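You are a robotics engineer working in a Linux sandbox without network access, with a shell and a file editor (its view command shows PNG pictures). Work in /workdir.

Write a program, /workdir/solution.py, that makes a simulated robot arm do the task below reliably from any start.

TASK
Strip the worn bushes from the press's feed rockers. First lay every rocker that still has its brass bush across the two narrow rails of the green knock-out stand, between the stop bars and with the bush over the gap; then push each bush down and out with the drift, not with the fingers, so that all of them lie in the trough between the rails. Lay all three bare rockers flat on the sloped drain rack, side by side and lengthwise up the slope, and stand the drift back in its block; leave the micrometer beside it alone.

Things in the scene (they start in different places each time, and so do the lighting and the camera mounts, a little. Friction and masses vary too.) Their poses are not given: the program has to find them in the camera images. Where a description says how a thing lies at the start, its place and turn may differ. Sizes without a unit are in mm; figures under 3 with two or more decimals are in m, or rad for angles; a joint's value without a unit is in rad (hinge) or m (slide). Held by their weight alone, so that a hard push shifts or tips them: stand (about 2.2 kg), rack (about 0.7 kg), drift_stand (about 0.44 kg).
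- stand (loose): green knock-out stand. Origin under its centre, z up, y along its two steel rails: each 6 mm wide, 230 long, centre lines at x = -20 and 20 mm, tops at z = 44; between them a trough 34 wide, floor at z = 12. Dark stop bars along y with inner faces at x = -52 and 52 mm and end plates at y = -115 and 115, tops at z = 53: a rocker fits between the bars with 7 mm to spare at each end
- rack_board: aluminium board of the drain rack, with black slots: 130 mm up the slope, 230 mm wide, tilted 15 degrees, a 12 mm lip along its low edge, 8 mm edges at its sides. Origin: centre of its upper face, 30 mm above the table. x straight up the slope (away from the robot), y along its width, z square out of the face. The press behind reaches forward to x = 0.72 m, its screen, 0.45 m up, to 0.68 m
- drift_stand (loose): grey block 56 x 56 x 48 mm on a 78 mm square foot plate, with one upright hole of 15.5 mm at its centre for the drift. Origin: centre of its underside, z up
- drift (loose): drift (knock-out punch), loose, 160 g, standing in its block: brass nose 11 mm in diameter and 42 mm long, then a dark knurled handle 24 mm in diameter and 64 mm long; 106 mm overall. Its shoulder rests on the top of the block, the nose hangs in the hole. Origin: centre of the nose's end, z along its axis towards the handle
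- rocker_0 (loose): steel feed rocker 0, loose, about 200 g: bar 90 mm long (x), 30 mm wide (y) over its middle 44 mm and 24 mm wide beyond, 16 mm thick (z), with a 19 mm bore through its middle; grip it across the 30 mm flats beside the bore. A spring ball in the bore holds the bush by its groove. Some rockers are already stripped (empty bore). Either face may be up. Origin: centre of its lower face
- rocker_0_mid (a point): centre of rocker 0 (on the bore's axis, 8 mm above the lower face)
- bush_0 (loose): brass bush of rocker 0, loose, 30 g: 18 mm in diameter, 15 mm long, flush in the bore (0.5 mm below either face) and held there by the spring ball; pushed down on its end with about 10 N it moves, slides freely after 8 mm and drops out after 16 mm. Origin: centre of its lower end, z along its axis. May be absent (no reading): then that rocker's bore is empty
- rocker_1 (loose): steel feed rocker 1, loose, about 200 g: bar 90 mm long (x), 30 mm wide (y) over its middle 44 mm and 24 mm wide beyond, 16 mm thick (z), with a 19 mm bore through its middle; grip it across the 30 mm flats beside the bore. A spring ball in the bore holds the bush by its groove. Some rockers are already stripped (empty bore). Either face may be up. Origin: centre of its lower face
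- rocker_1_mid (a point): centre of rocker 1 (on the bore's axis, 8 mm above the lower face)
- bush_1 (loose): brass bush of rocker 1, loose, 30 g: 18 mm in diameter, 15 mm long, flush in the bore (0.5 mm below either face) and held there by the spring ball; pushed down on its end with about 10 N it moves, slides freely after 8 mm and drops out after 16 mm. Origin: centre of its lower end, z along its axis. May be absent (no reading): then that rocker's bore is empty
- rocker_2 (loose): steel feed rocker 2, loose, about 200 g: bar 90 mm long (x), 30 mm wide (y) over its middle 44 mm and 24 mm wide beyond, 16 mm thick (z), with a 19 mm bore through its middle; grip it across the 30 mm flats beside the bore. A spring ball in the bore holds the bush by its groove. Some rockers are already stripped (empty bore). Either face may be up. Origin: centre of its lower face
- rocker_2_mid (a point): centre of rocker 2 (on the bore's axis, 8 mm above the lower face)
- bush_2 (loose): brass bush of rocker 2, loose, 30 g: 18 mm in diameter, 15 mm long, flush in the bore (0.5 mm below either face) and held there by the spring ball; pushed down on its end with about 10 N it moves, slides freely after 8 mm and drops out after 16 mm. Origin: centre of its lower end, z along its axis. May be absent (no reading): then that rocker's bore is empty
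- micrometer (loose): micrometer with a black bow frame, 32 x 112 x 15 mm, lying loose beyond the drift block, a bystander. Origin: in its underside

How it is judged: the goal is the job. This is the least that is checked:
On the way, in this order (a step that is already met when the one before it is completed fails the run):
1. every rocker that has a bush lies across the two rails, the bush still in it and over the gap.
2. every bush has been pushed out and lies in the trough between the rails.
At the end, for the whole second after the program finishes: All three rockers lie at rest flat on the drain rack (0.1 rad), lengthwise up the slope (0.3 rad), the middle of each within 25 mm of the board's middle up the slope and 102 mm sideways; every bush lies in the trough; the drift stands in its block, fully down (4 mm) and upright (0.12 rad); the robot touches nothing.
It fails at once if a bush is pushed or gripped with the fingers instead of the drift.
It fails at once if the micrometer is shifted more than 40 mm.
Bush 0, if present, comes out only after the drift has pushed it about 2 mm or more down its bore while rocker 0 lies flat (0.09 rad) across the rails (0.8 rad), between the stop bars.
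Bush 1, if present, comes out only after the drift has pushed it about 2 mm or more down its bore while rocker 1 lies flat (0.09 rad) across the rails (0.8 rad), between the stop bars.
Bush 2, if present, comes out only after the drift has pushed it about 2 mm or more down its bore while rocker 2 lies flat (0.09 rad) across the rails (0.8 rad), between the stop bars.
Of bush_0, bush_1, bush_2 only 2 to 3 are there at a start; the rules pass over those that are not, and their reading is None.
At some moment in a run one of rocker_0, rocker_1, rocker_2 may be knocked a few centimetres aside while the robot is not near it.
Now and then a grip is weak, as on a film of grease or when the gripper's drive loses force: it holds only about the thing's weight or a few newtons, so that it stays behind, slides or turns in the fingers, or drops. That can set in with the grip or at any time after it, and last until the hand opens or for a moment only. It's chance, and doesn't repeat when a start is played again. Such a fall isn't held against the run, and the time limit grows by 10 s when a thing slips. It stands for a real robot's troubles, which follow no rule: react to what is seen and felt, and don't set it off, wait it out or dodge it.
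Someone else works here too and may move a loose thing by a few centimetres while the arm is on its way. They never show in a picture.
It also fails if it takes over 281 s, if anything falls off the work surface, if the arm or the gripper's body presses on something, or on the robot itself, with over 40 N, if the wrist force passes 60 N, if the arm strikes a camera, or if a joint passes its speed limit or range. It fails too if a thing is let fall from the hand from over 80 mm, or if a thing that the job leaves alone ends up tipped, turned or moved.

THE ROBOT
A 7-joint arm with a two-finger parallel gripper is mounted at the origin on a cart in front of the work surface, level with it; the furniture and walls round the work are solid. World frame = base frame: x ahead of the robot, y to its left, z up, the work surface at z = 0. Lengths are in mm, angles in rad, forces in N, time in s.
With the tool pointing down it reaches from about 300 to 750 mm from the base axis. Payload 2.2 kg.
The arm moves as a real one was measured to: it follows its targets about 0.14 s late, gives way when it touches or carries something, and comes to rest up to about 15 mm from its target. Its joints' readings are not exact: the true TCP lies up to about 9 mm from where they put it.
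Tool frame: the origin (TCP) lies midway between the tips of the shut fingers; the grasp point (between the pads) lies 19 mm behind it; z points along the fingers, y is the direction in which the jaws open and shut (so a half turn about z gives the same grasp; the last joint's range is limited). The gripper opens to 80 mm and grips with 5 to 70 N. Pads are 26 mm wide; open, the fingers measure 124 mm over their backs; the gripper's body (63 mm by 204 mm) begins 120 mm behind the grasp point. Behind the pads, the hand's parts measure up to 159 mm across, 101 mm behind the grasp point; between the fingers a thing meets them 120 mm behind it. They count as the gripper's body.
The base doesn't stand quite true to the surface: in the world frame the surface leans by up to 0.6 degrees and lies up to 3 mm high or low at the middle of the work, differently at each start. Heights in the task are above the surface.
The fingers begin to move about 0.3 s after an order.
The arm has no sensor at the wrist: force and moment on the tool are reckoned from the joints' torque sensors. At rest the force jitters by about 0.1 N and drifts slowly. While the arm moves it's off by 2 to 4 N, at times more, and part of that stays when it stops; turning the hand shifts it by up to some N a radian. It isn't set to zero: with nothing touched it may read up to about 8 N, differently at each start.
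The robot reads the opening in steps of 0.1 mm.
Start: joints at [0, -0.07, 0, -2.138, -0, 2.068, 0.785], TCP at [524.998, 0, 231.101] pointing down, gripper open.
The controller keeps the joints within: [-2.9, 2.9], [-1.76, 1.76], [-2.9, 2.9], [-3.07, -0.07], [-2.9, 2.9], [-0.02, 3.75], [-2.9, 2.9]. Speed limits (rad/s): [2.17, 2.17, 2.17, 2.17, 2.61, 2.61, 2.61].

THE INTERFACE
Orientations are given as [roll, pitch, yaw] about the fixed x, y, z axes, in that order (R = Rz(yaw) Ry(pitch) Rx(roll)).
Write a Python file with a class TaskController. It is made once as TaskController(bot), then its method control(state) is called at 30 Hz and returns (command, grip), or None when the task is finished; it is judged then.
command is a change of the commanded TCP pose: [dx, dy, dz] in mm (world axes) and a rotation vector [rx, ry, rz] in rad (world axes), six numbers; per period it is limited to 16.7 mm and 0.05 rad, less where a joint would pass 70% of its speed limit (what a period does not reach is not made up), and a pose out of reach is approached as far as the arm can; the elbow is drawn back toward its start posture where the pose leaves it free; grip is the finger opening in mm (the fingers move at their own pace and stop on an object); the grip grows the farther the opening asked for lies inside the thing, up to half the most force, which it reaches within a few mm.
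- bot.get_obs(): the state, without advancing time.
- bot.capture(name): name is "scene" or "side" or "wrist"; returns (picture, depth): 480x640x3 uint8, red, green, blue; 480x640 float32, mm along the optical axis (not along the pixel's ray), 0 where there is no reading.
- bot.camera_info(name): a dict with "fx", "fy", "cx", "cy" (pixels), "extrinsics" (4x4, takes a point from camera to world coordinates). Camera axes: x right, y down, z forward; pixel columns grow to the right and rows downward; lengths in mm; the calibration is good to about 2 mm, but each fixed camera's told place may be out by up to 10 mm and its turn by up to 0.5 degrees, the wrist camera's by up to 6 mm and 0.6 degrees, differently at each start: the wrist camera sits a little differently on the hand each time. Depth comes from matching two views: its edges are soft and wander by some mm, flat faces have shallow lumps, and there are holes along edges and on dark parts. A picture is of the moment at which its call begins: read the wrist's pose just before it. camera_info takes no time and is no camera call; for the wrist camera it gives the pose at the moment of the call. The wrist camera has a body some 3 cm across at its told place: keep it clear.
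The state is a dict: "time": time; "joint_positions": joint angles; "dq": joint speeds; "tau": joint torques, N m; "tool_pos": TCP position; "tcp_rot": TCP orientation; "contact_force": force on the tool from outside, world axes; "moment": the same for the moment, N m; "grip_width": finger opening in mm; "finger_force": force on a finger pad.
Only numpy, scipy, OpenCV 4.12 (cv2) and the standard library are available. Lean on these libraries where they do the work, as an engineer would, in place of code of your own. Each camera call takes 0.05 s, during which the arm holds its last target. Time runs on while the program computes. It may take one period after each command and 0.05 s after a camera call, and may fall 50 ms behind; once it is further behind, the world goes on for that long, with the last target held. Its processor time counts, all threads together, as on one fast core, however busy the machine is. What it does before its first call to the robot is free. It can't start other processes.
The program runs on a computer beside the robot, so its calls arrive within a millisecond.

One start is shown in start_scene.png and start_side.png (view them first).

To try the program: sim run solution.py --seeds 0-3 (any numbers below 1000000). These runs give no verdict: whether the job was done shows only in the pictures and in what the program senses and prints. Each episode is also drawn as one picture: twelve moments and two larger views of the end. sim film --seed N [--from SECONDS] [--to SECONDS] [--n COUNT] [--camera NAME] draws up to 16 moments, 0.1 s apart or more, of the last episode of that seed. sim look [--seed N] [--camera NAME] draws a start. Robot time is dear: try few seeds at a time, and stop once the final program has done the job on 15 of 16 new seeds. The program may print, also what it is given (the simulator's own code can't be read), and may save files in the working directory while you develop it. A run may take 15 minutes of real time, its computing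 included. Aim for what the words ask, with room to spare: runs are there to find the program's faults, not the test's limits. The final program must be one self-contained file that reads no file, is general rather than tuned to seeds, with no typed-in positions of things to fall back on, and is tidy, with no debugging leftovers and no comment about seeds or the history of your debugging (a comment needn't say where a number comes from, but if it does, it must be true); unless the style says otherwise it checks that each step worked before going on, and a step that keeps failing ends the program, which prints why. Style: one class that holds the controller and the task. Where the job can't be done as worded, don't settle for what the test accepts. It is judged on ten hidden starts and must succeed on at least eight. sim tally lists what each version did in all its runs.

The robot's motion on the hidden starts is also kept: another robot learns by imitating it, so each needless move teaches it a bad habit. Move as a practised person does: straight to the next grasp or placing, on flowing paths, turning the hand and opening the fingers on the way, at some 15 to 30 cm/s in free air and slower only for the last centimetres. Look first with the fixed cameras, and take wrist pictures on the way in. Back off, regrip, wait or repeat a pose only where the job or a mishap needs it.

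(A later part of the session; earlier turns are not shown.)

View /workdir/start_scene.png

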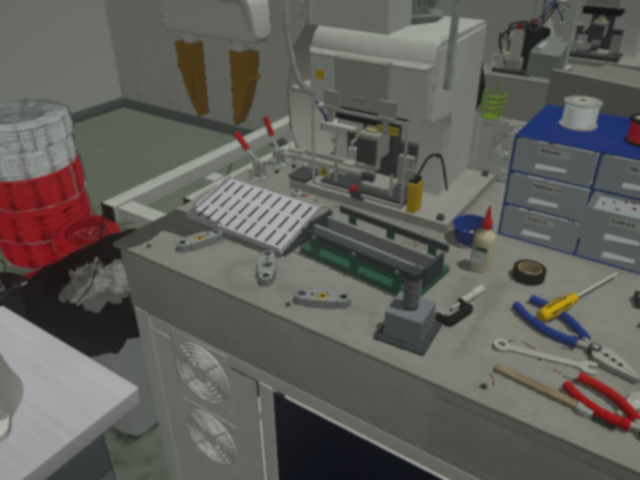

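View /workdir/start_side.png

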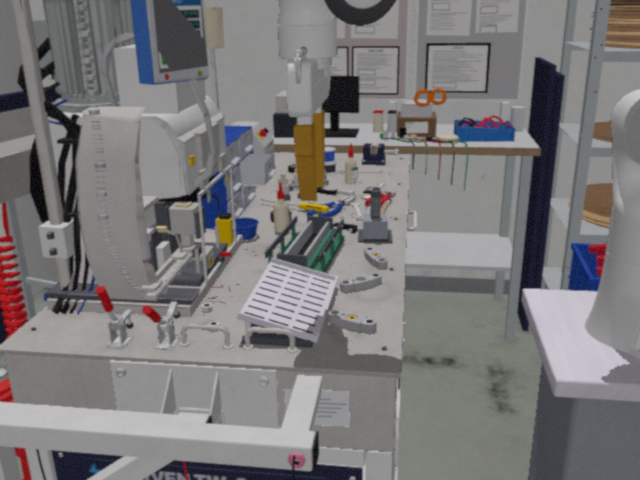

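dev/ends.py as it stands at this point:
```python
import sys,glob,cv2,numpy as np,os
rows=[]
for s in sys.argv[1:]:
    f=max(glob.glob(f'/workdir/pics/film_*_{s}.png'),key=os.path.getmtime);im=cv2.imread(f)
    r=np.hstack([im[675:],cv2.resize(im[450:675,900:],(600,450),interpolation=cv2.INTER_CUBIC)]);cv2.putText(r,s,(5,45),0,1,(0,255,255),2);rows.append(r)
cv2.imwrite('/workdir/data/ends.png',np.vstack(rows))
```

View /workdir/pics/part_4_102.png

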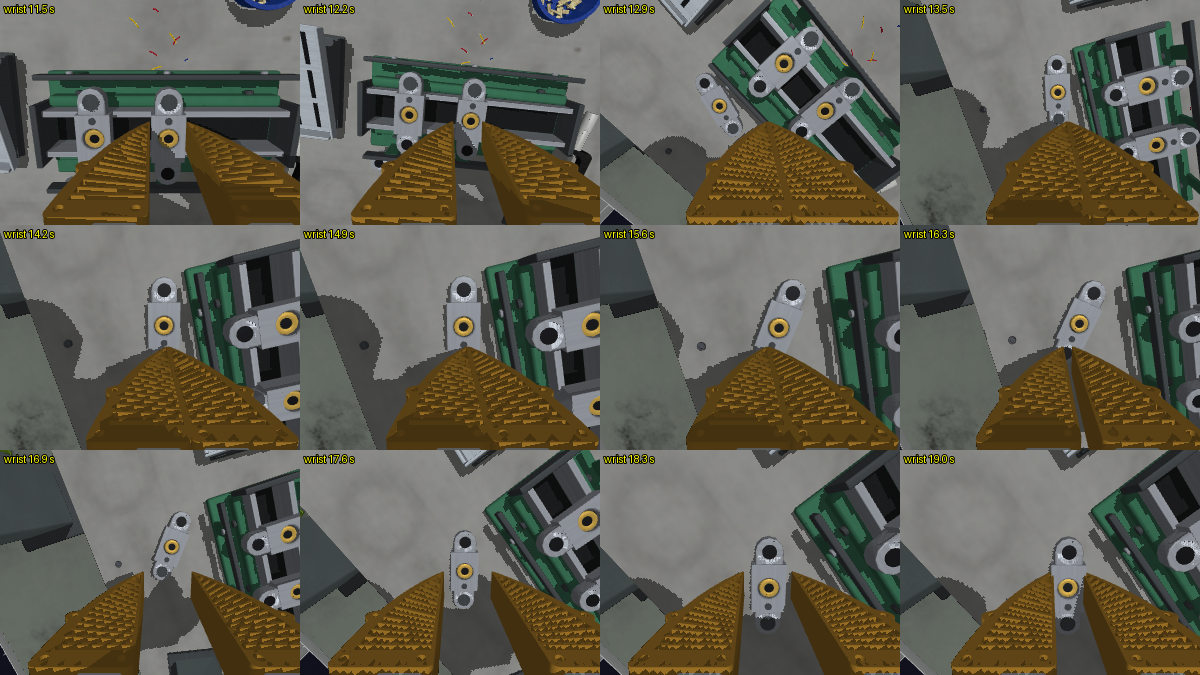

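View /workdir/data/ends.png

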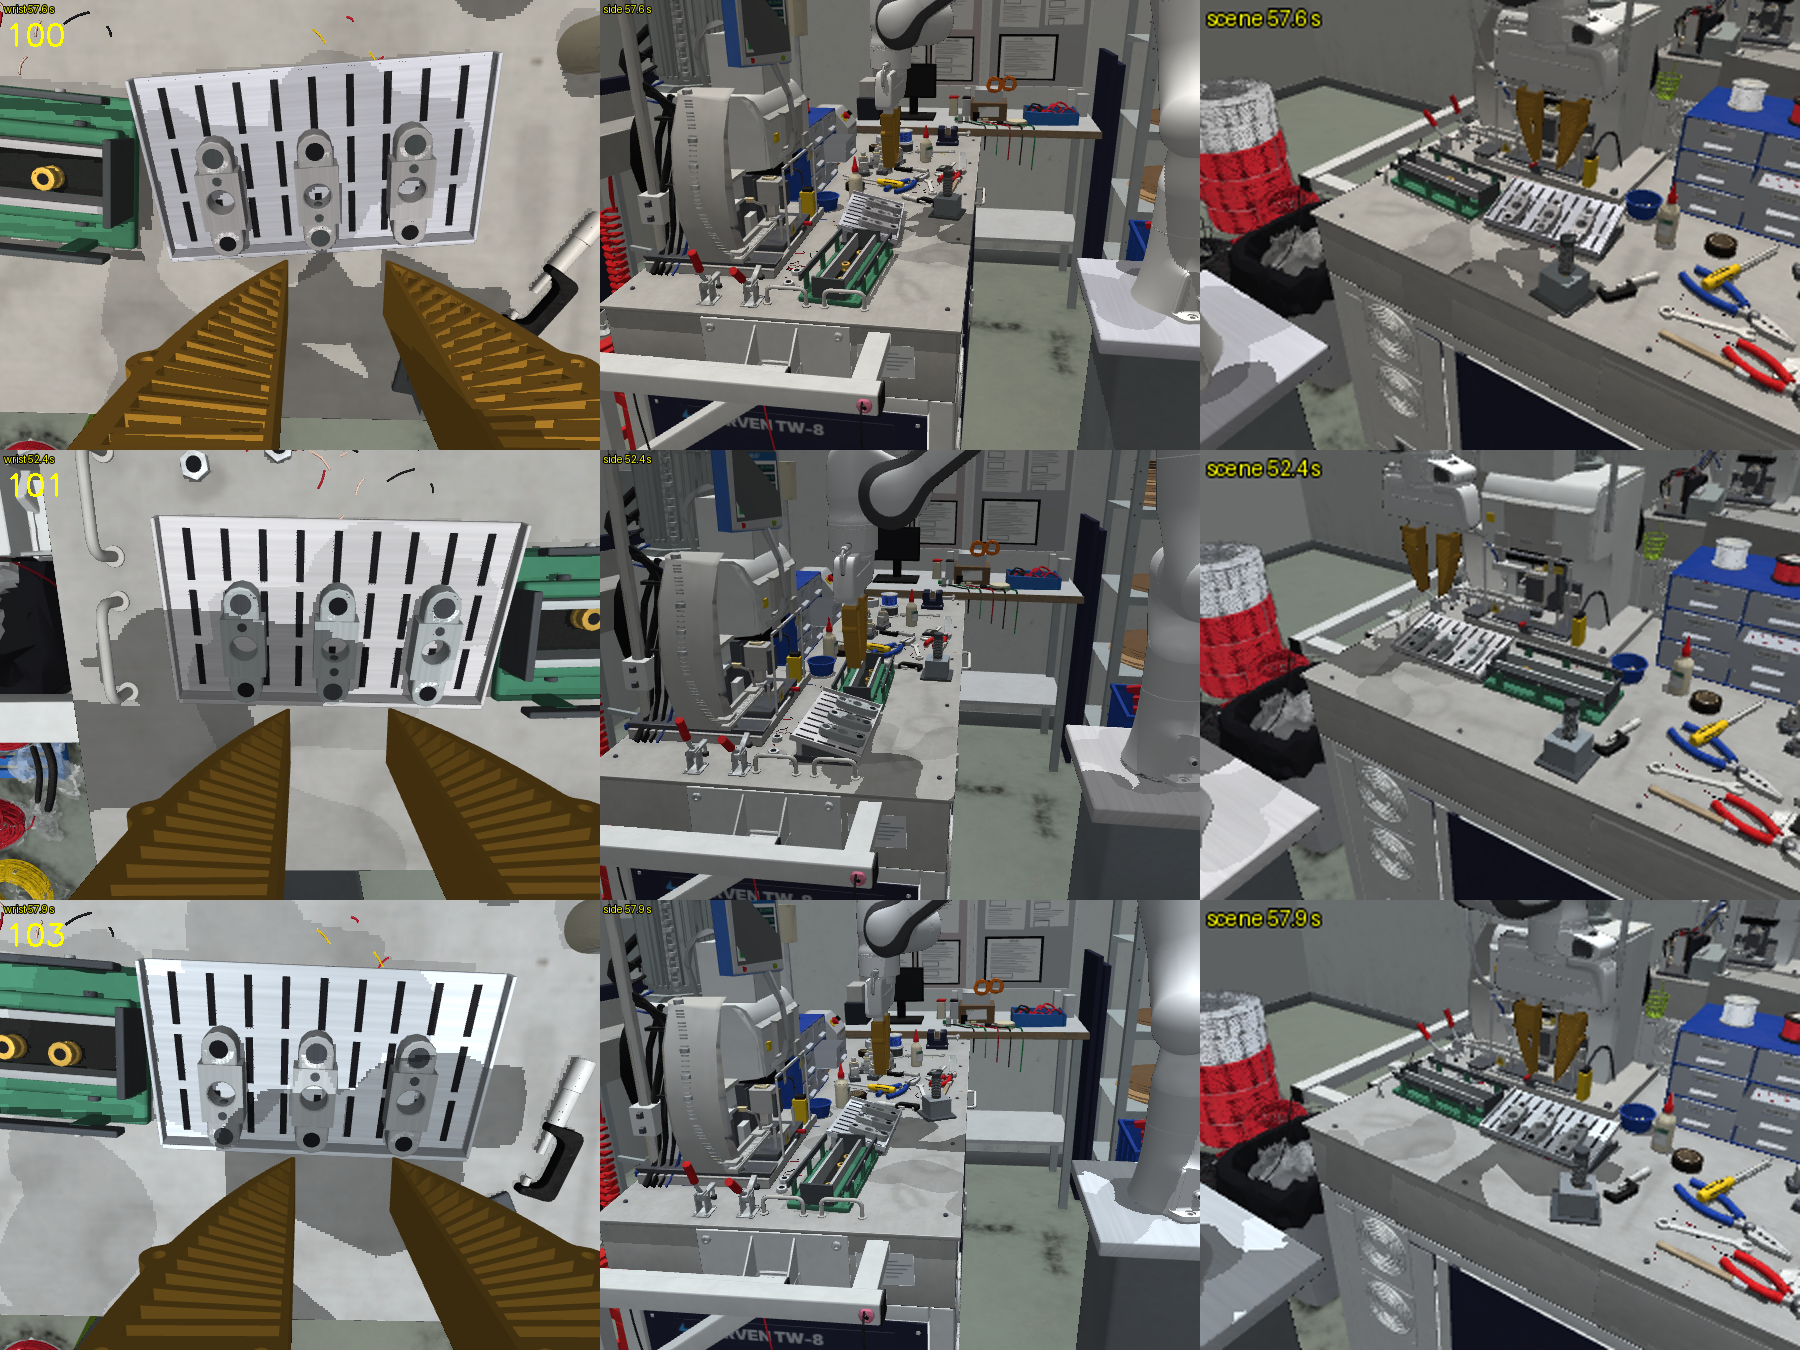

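```bash
cd /workdir; sim run solution.py --seeds 104-107; python3 dev/ends.py 104 105 106 107
```

View /workdir/data/ends.png

```text
seed 104: ran (56.61 s, 0.12 s of it while the program computed)
  peaks (forces smoothed over 0.04 s; joint_speed as a share of its limit): {'wrist_N': 5.32, 'joint_speed': 0.57}; upsets: ['rocker_0 knocked at 32.1 s']
  printed:
       6.0 s  rocker A lies on the stand
      12.4 s  rocker B lies on the stand
      19.5 s  rocker C lies on the stand
      26.0 s  pushed the drift through rocker C
      28.2 s  pushed the drift through rocker B
      30.4 s  pushed the drift through rocker A
      34.4 s  the drift stands in its block
      40.0 s  rocker C lies on the rack
      43.0 s  weak grip on rocker A
      47.2 s  rocker A lies on the rack
      53.9 s  rocker B lies on the rack
      55.3 s  done: all bushes are out, the rockers lie on the rack and the drift stands in its block
seed 105: ran (55.61 s, 0.12 s of it while the program computed)
  peaks (forces smoothed over 0.04 s; joint_speed as a share of its limit): {'wrist_N': 4.08, 'joint_speed': 0.59}; upsets: ['stand was moved 29 mm at 1.3 s', 'rocker_1 knocked at 29.1 s']
  printed:
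       7.4 s  rocker A lies on the stand
      11.1 s  rocker B slipped out of the fingers
      11.6 s  found rocker B
      16.6 s  rocker B lies on the stand
      25.3 s  pushed the drift through rocker B
      27.4 s  pushed the drift through rocker A
      32.0 s  the drift stands in its block
      38.7 s  rocker A lies on the rack
      44.3 s  rocker B lies on the rack
      52.9 s  rocker C lies on the rack
      54.3 s  done: all bushes are out, the rockers lie on the rack and the drift stands in its block
seed 106: ran (58.21 s, 0.24 s of it while the program computed)
  peaks (forces smoothed over 0.04 s; joint_speed as a share of its limit): {'wrist_N': 4.79, 'joint_speed': 0.5}; upsets: ['rocker_0 knocked at 50.0 s']
  printed:
       3.5 s  weak grip on rocker A
       5.1 s  rocker A slipped out of the fingers
       5.6 s  found rocker A
      10.7 s  rocker A lies on the stand
      16.9 s  rocker B lies on the stand
      22.9 s  rocker C lies on the stand
      28.9 s  pushed the drift through rocker C
      31.1 s  pushed the drift through rocker B
      33.3 s  pushed the drift through rocker A
      37.1 s  the drift stands in its block
      43.1 s  rocker C lies on the rack
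      48.7 s  rocker A lies on the rack
      55.4 s  rocker B lies on the rack
      56.9 s  done: all bushes are out, the rockers lie on the rack and the drift stands in its block
seed 107: ran (43.61 s, 0.17 s of it while the program computed)
  peaks (forces smoothed over 0.04 s; joint_speed as a share of its limit): {'wrist_N': 5.74, 'joint_speed': 0.38}
  printed:
       6.1 s  rocker A lies on the stand
      11.2 s  rocker B lies on the stand
      17.8 s  pushed the drift through rocker B
      20.0 s  pushed the drift through rocker A
      23.8 s  the drift stands in its block
      29.0 s  rocker B lies on the rack
      34.6 s  rocker C lies on the rack
      40.8 s  rocker A lies on the rack
      42.3 s  done: all bushes are out, the rockers lie on the rack and the drift stands in its block
seed 104 drawn, picture: /workdir/pics/film_39_104.png
seed 105 drawn, picture: /workdir/pics/film_39_105.png
seed 106 drawn, picture: /workdir/pics/film_39_106.png
seed 107 drawn, picture: /workdir/pics/film_39_107.png
4 run
```

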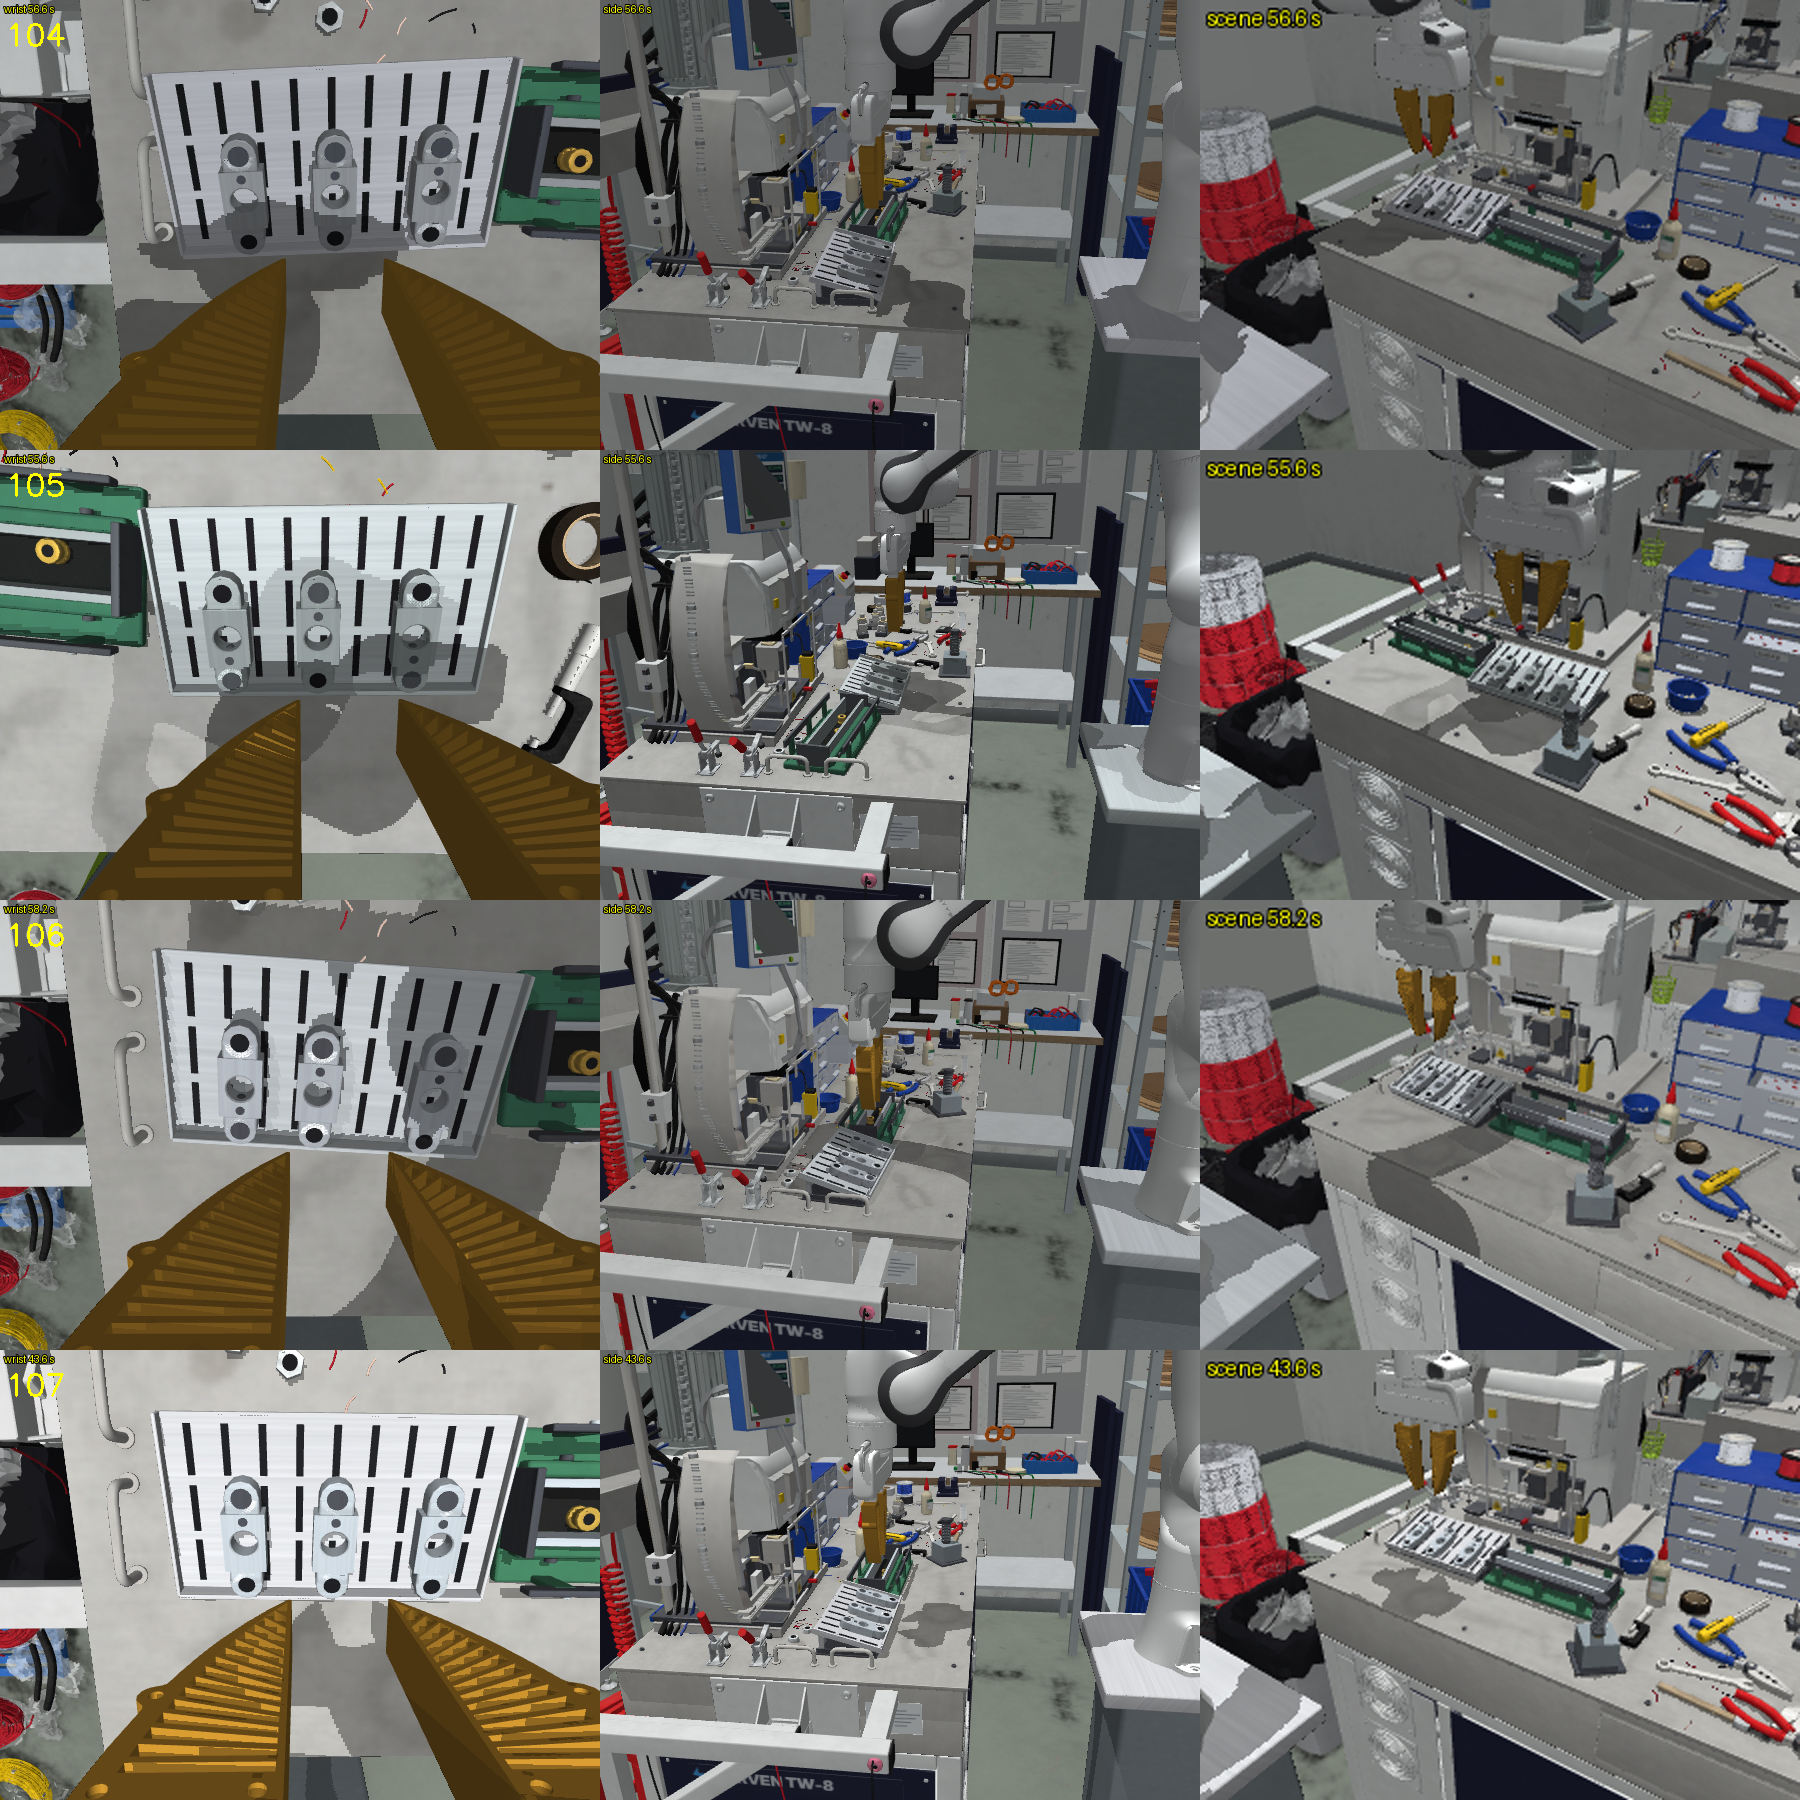

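```bash
cd /workdir; sim run solution.py --seeds 108-111; python3 dev/ends.py 108 109 110 111
```

View /workdir/data/ends.png

```text
seed 108: ran (46.47 s, 0.23 s of it while the program computed)
  peaks (forces smoothed over 0.04 s; joint_speed as a share of its limit): {'wrist_N': 4.49, 'joint_speed': 0.42}; upsets: ['stand was moved 27 mm at 3.9 s']
  printed:
       5.9 s  rocker A lies on the stand
      11.7 s  rocker B lies on the stand
      17.8 s  rocker C lies on the rack
      25.2 s  pushed the drift through rocker B
      27.4 s  pushed the drift through rocker A
      31.2 s  the drift stands in its block
      37.5 s  rocker B lies on the rack
      43.7 s  rocker A lies on the rack
      45.2 s  done: all bushes are out, the rockers lie on the rack and the drift stands in its block
seed 109: ran (50.95 s, 0.22 s of it while the program computed)
  peaks (forces smoothed over 0.04 s; joint_speed as a share of its limit): {'wrist_N': 6.02, 'joint_speed': 0.5}
  printed:
       6.1 s  rocker A lies on the stand
      11.8 s  rocker B lies on the stand
      17.0 s  rocker C lies on the stand
      22.9 s  pushed the drift through rocker C
      25.1 s  pushed the drift through rocker B
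      27.2 s  pushed the drift through rocker A
      31.0 s  the drift stands in its block
      36.5 s  rocker C lies on the rack
      42.0 s  rocker A lies on the rack
      48.1 s  rocker B lies on the rack
      49.6 s  done: all bushes are out, the rockers lie on the rack and the drift stands in its block
seed 110: ran (43.15 s, 0.17 s of it while the program computed)
  peaks (forces smoothed over 0.04 s; joint_speed as a share of its limit): {'wrist_N': 5.88, 'joint_speed': 0.39}
  printed:
       5.8 s  rocker A lies on the stand
      11.0 s  rocker B lies on the stand
      17.6 s  pushed the drift through rocker B
      19.8 s  pushed the drift through rocker A
      23.6 s  the drift stands in its block
      29.4 s  rocker B lies on the rack
      34.9 s  rocker A lies on the rack
      40.4 s  rocker C lies on the rack
      41.9 s  done: all bushes are out, the rockers lie on the rack and the drift stands in its block
seed 111: ran (57.53 s, 0.27 s of it while the program computed)
  peaks (forces smoothed over 0.04 s; joint_speed as a share of its limit): {'wrist_N': 5.1, 'joint_speed': 0.51}; upsets: ['rocker_0 knocked at 13.2 s']
  printed:
       6.1 s  rocker A lies on the stand
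      11.9 s  rocker B lies on the stand
      18.0 s  rocker C lies on the stand
      26.0 s  pushed the drift through rocker C
      28.5 s  pushed the drift through rocker B
      31.0 s  pushed the drift through rocker A
      36.0 s  the drift stands in its block
      42.0 s  rocker B lies on the rack
      47.8 s  rocker C lies on the rack
      54.8 s  rocker A lies on the rack
      56.2 s  done: all bushes are out, the rockers lie on the rack and the drift stands in its block
seed 108 drawn, picture: /workdir/pics/film_43_108.png
seed 109 drawn, picture: /workdir/pics/film_43_109.png
seed 110 drawn, picture: /workdir/pics/film_43_110.png
seed 111 drawn, picture: /workdir/pics/film_43_111.png
4 run
```

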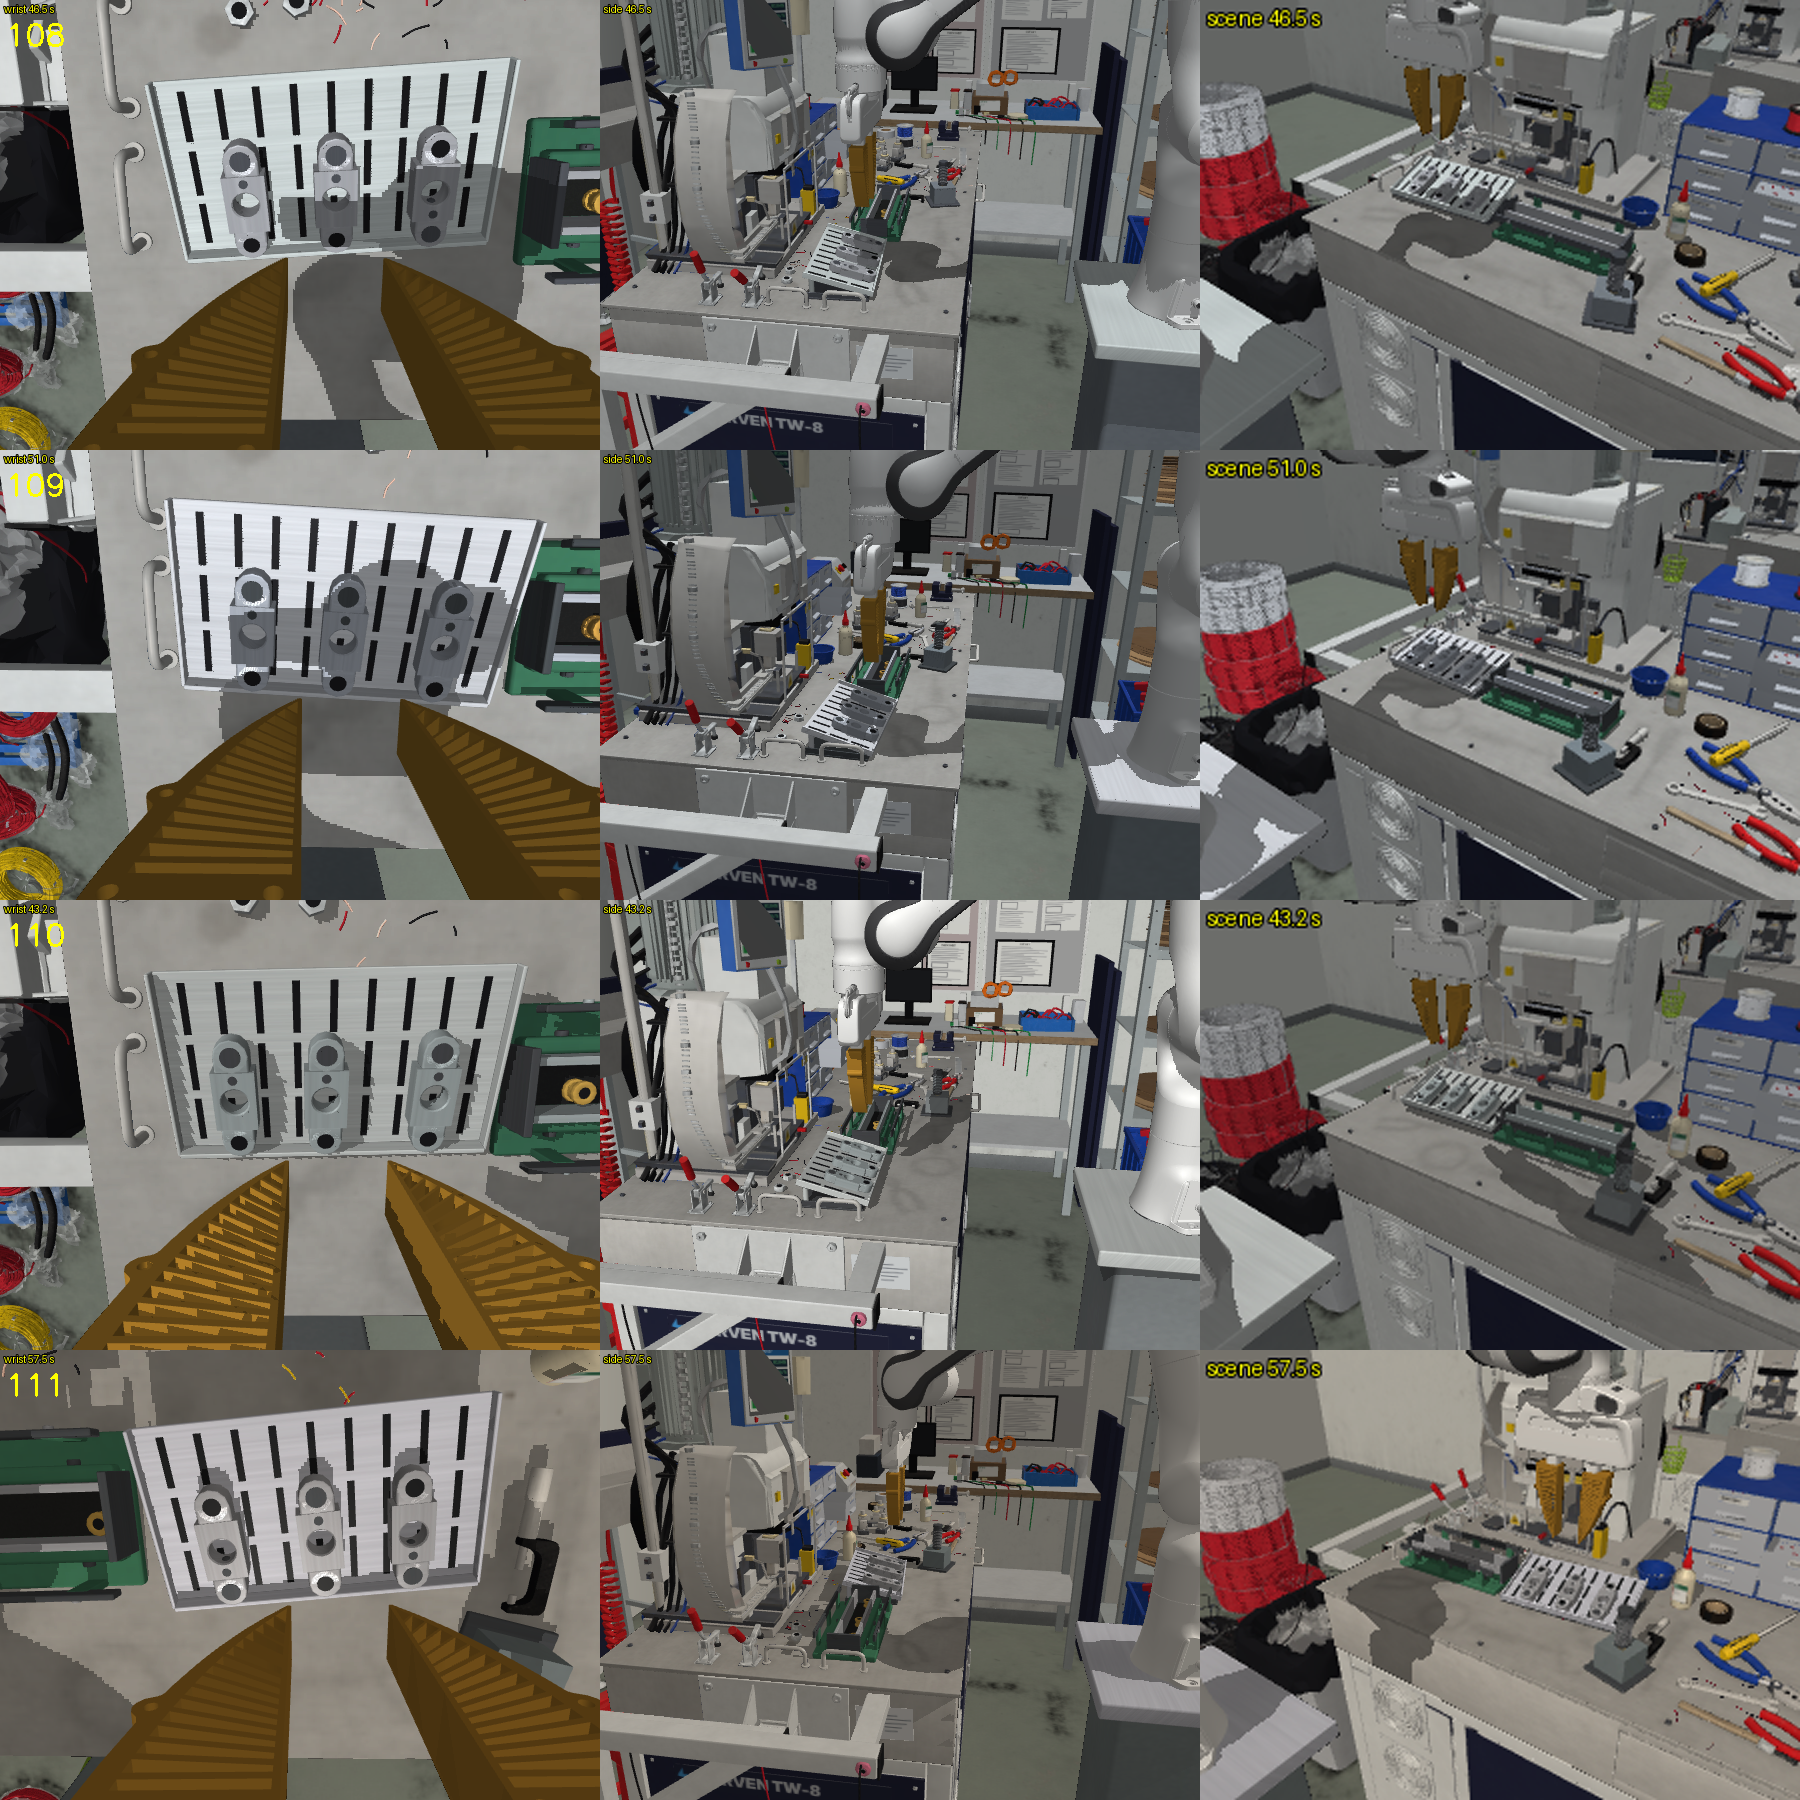

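```bash
cd /workdir; sim run solution.py --seeds 112-115; python3 dev/ends.py 112 113 114 115; sim tally | tail -9
```

View /workdir/data/ends.png

```text
seed 112: ran (49.15 s, 0.15 s of it while the program computed)
  peaks (forces smoothed over 0.04 s; joint_speed as a share of its limit): {'wrist_N': 4.31, 'joint_speed': 0.53}
  printed:
       6.8 s  rocker A lies on the stand
      13.0 s  rocker B lies on the stand
      21.1 s  pushed the drift through rocker B
      23.4 s  pushed the drift through rocker A
      27.6 s  the drift stands in its block
      33.5 s  rocker A lies on the rack
      39.0 s  rocker B lies on the rack
      46.4 s  rocker C lies on the rack
      47.9 s  done: all bushes are out, the rockers lie on the rack and the drift stands in its block
seed 113: ran (7.49 s, 0.17 s of it while the program computed)
  peaks (forces smoothed over 0.04 s; joint_speed as a share of its limit): {'wrist_N': 4.0, 'joint_speed': 0.48}
  printed:
       6.2 s  rocker A lies on the stand
       6.2 s  the hand cannot get there
       6.2 s  the hand cannot get there
       6.2 s  the hand cannot get there
       6.2 s  the hand cannot get there
       6.2 s  the hand cannot get there
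       6.2 s  the hand cannot get there
       6.2 s  the hand cannot get there
       6.2 s  the hand cannot get there
       6.2 s  giving up at pick rocker (rocker B): it keeps failing
seed 114: ran (56.57 s, 0.15 s of it while the program computed)
  peaks (forces smoothed over 0.04 s; joint_speed as a share of its limit): {'wrist_N': 4.19, 'joint_speed': 0.48}; upsets: ['rocker_0 knocked at 18.7 s']
  printed:
       5.8 s  rocker A lies on the stand
      11.6 s  rocker B lies on the stand
      17.4 s  rocker C lies on the stand
      23.6 s  pushed the drift through rocker C
      25.6 s  pushed the drift through rocker B
      28.2 s  pushed the drift through rocker A
      32.0 s  the drift stands in its block
      37.5 s  rocker A lies on the rack
      40.8 s  drew rocker B clear
      41.4 s  found rocker B
      46.6 s  rocker B lies on the rack
      53.8 s  rocker C lies on the rack
      55.3 s  done: all bushes are out, the rockers lie on the rack and the drift stands in its block
seed 115: ran (50.43 s, 0.17 s of it while the program computed)
  peaks (forces smoothed over 0.04 s; joint_speed as a share of its limit): {'wrist_N': 4.23, 'joint_speed': 0.55}; upsets: ['rocker_0 knocked at 34.6 s']
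  printed:
       8.0 s  rocker A lies on the stand
      14.3 s  rocker B lies on the stand
      22.3 s  pushed the drift through rocker B
      24.5 s  pushed the drift through rocker A
      29.0 s  the drift stands in its block
      35.8 s  rocker C lies on the rack
      41.1 s  rocker A lies on the rack
      47.6 s  rocker B lies on the rack
      49.1 s  done: all bushes are out, the rockers lie on the rack and the drift stands in its block
seed 112 drawn, picture: /workdir/pics/film_47_112.png
seed 113 drawn, picture: /workdir/pics/film_47_113.png
seed 114 drawn, picture: /workdir/pics/film_47_114.png
seed 115 drawn, picture: /workdir/pics/film_47_115.png
4 run
version 7, dev/recorded.py: 4 runs, on seeds 1-4; peak wrist force 42 N, highest fall 13 mm, largest shift of a thing to be left alone 0 mm
version 8, dev/recorded.py: 2 runs, on seeds 3-4; peak wrist force 22 N, highest fall 15 mm, largest shift of a thing to be left alone 0 mm
version 9, dev/recorded.py: 2 runs, on seeds 5-6; peak wrist force 7 N, highest fall 67 mm, largest shift of a thing to be left alone 0 mm
version 10, dev/recorded.py: 1 runs, on seeds 6; peak wrist force 16 N, highest fall 56 mm, largest shift of a thing to be left alone 0 mm
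version 11, dev/recorded.py: 2 runs, on seeds 6-7; peak wrist force 5 N, highest fall 49 mm, largest shift of a thing to be left alone 0 mm
version 12, dev/recorded.py: 2 runs, on seeds 6-7; peak wrist force 7 N, highest fall 46 mm, largest shift of a thing to be left alone 0 mm
version 13, dev/recorded.py: 1 runs, on seeds 6; peak wrist force 6 N, highest fall 1 mm, largest shift of a thing to be left alone 0 mm
version 14, dev/recorded.py: 1 runs, on seeds 8; peak wrist force 17 N, highest fall 13 mm, largest shift of a thing to be left alone 0 mm
version 15, solution.py as it stands: 16 runs, on seeds 100-115; peak wrist force 6 N, highest fall 15 mm, largest shift of a thing to be left alone 0 mm
```

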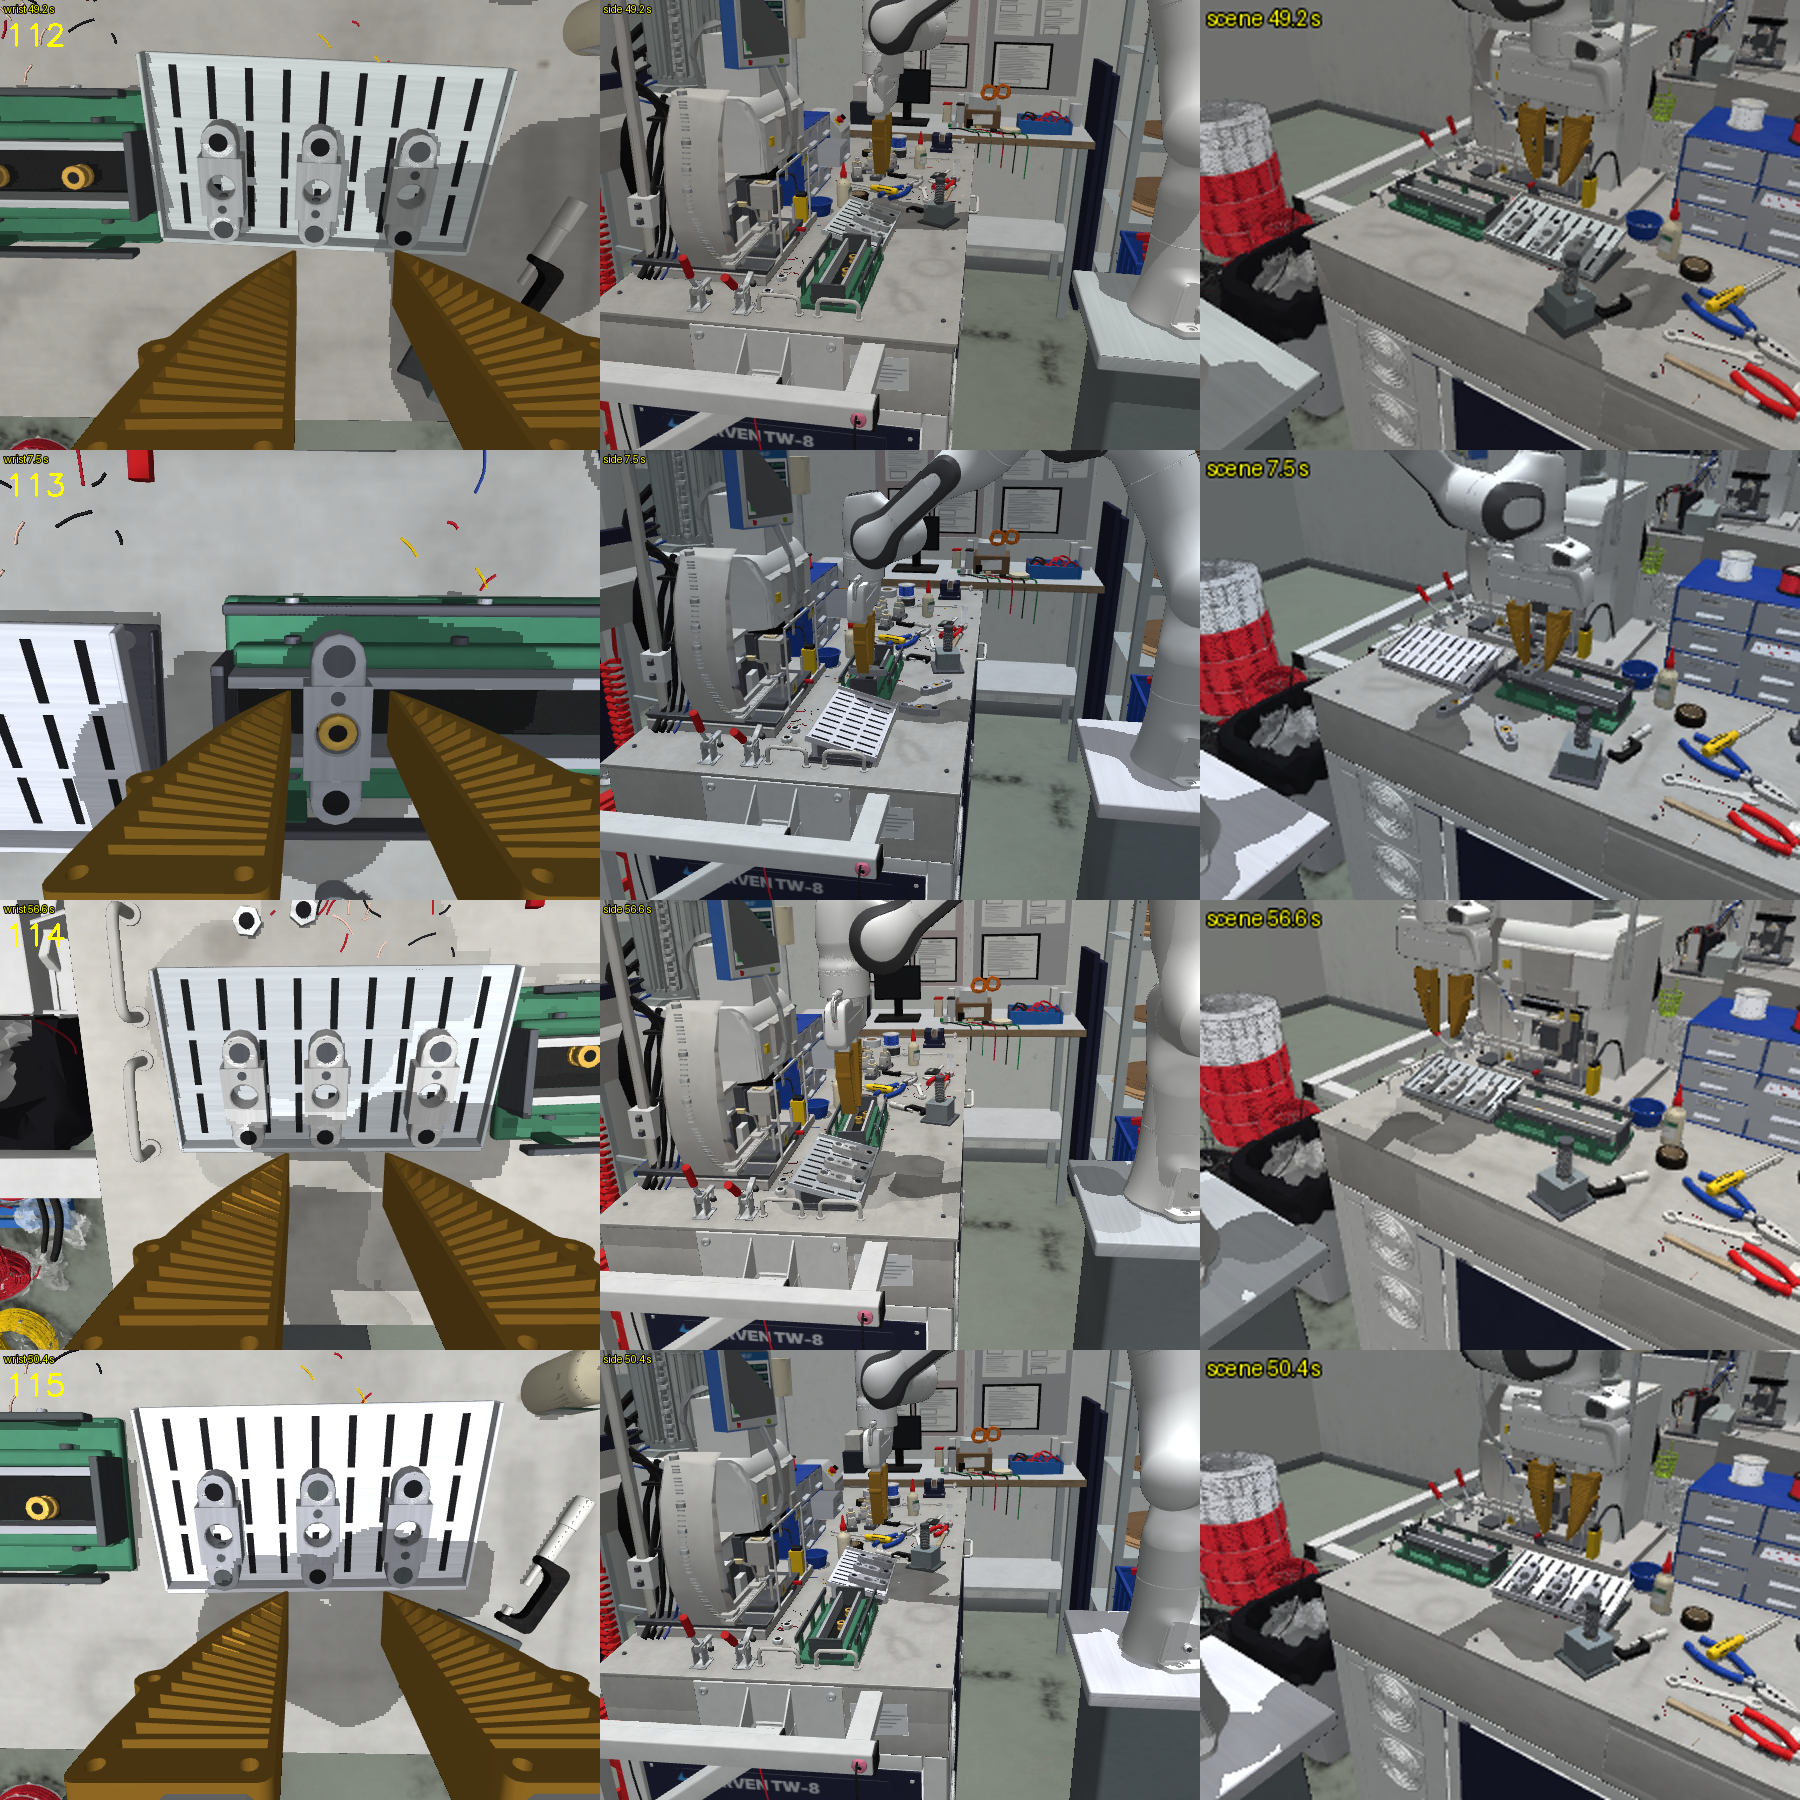

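```bash
cd /workdir; python3 -m pyflakes solution.py; grep -niE 'seed|debug|todo|pickle|open\(' solution.py; grep -nE '^(import|from|class) ' solution.py; grep -n 'cannot get there' solution.py; grep -nE '#' solution.py | grep -v -- '-----'; sim tally | tail -1
```

```text
7:from collections import Counter, deque
8:from types import SimpleNamespace
10:import cv2
11:import numpy as np
12:from scipy.optimize import least_squares
13:from scipy.sparse.csgraph import connected_components
14:from scipy.spatial import cKDTree
15:from scipy.spatial.transform import Rotation
83:class TaskController:
670:        raise self.Mishap("the hand cannot get there")
17:# Parts. A rocker's frame is the centre of its upper face, the drift's the end of its nose.
25:# Flat faces by which things are recognised: half sizes in x and y, then (height, outline).
38:# The room things take up, as boxes in their frames: x from, x to, |y| from, |y| to, top.
51:# Motion.
62:# Outermost points of the gripper's body, the camera and the wrist, and the x at which each would meet the press.
68:# How far inside a thing the fingers are ordered; a full squeeze would force them off a shallow grip.
72:# Task.
575:        # A lasting bias means that the arm's own target is not where it was reckoned to be.
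version 15, solution.py as it stands: 16 runs, on seeds 100-115; peak wrist force 6 N, highest fall 15 mm, largest shift of a thing to be left alone 0 mm
```

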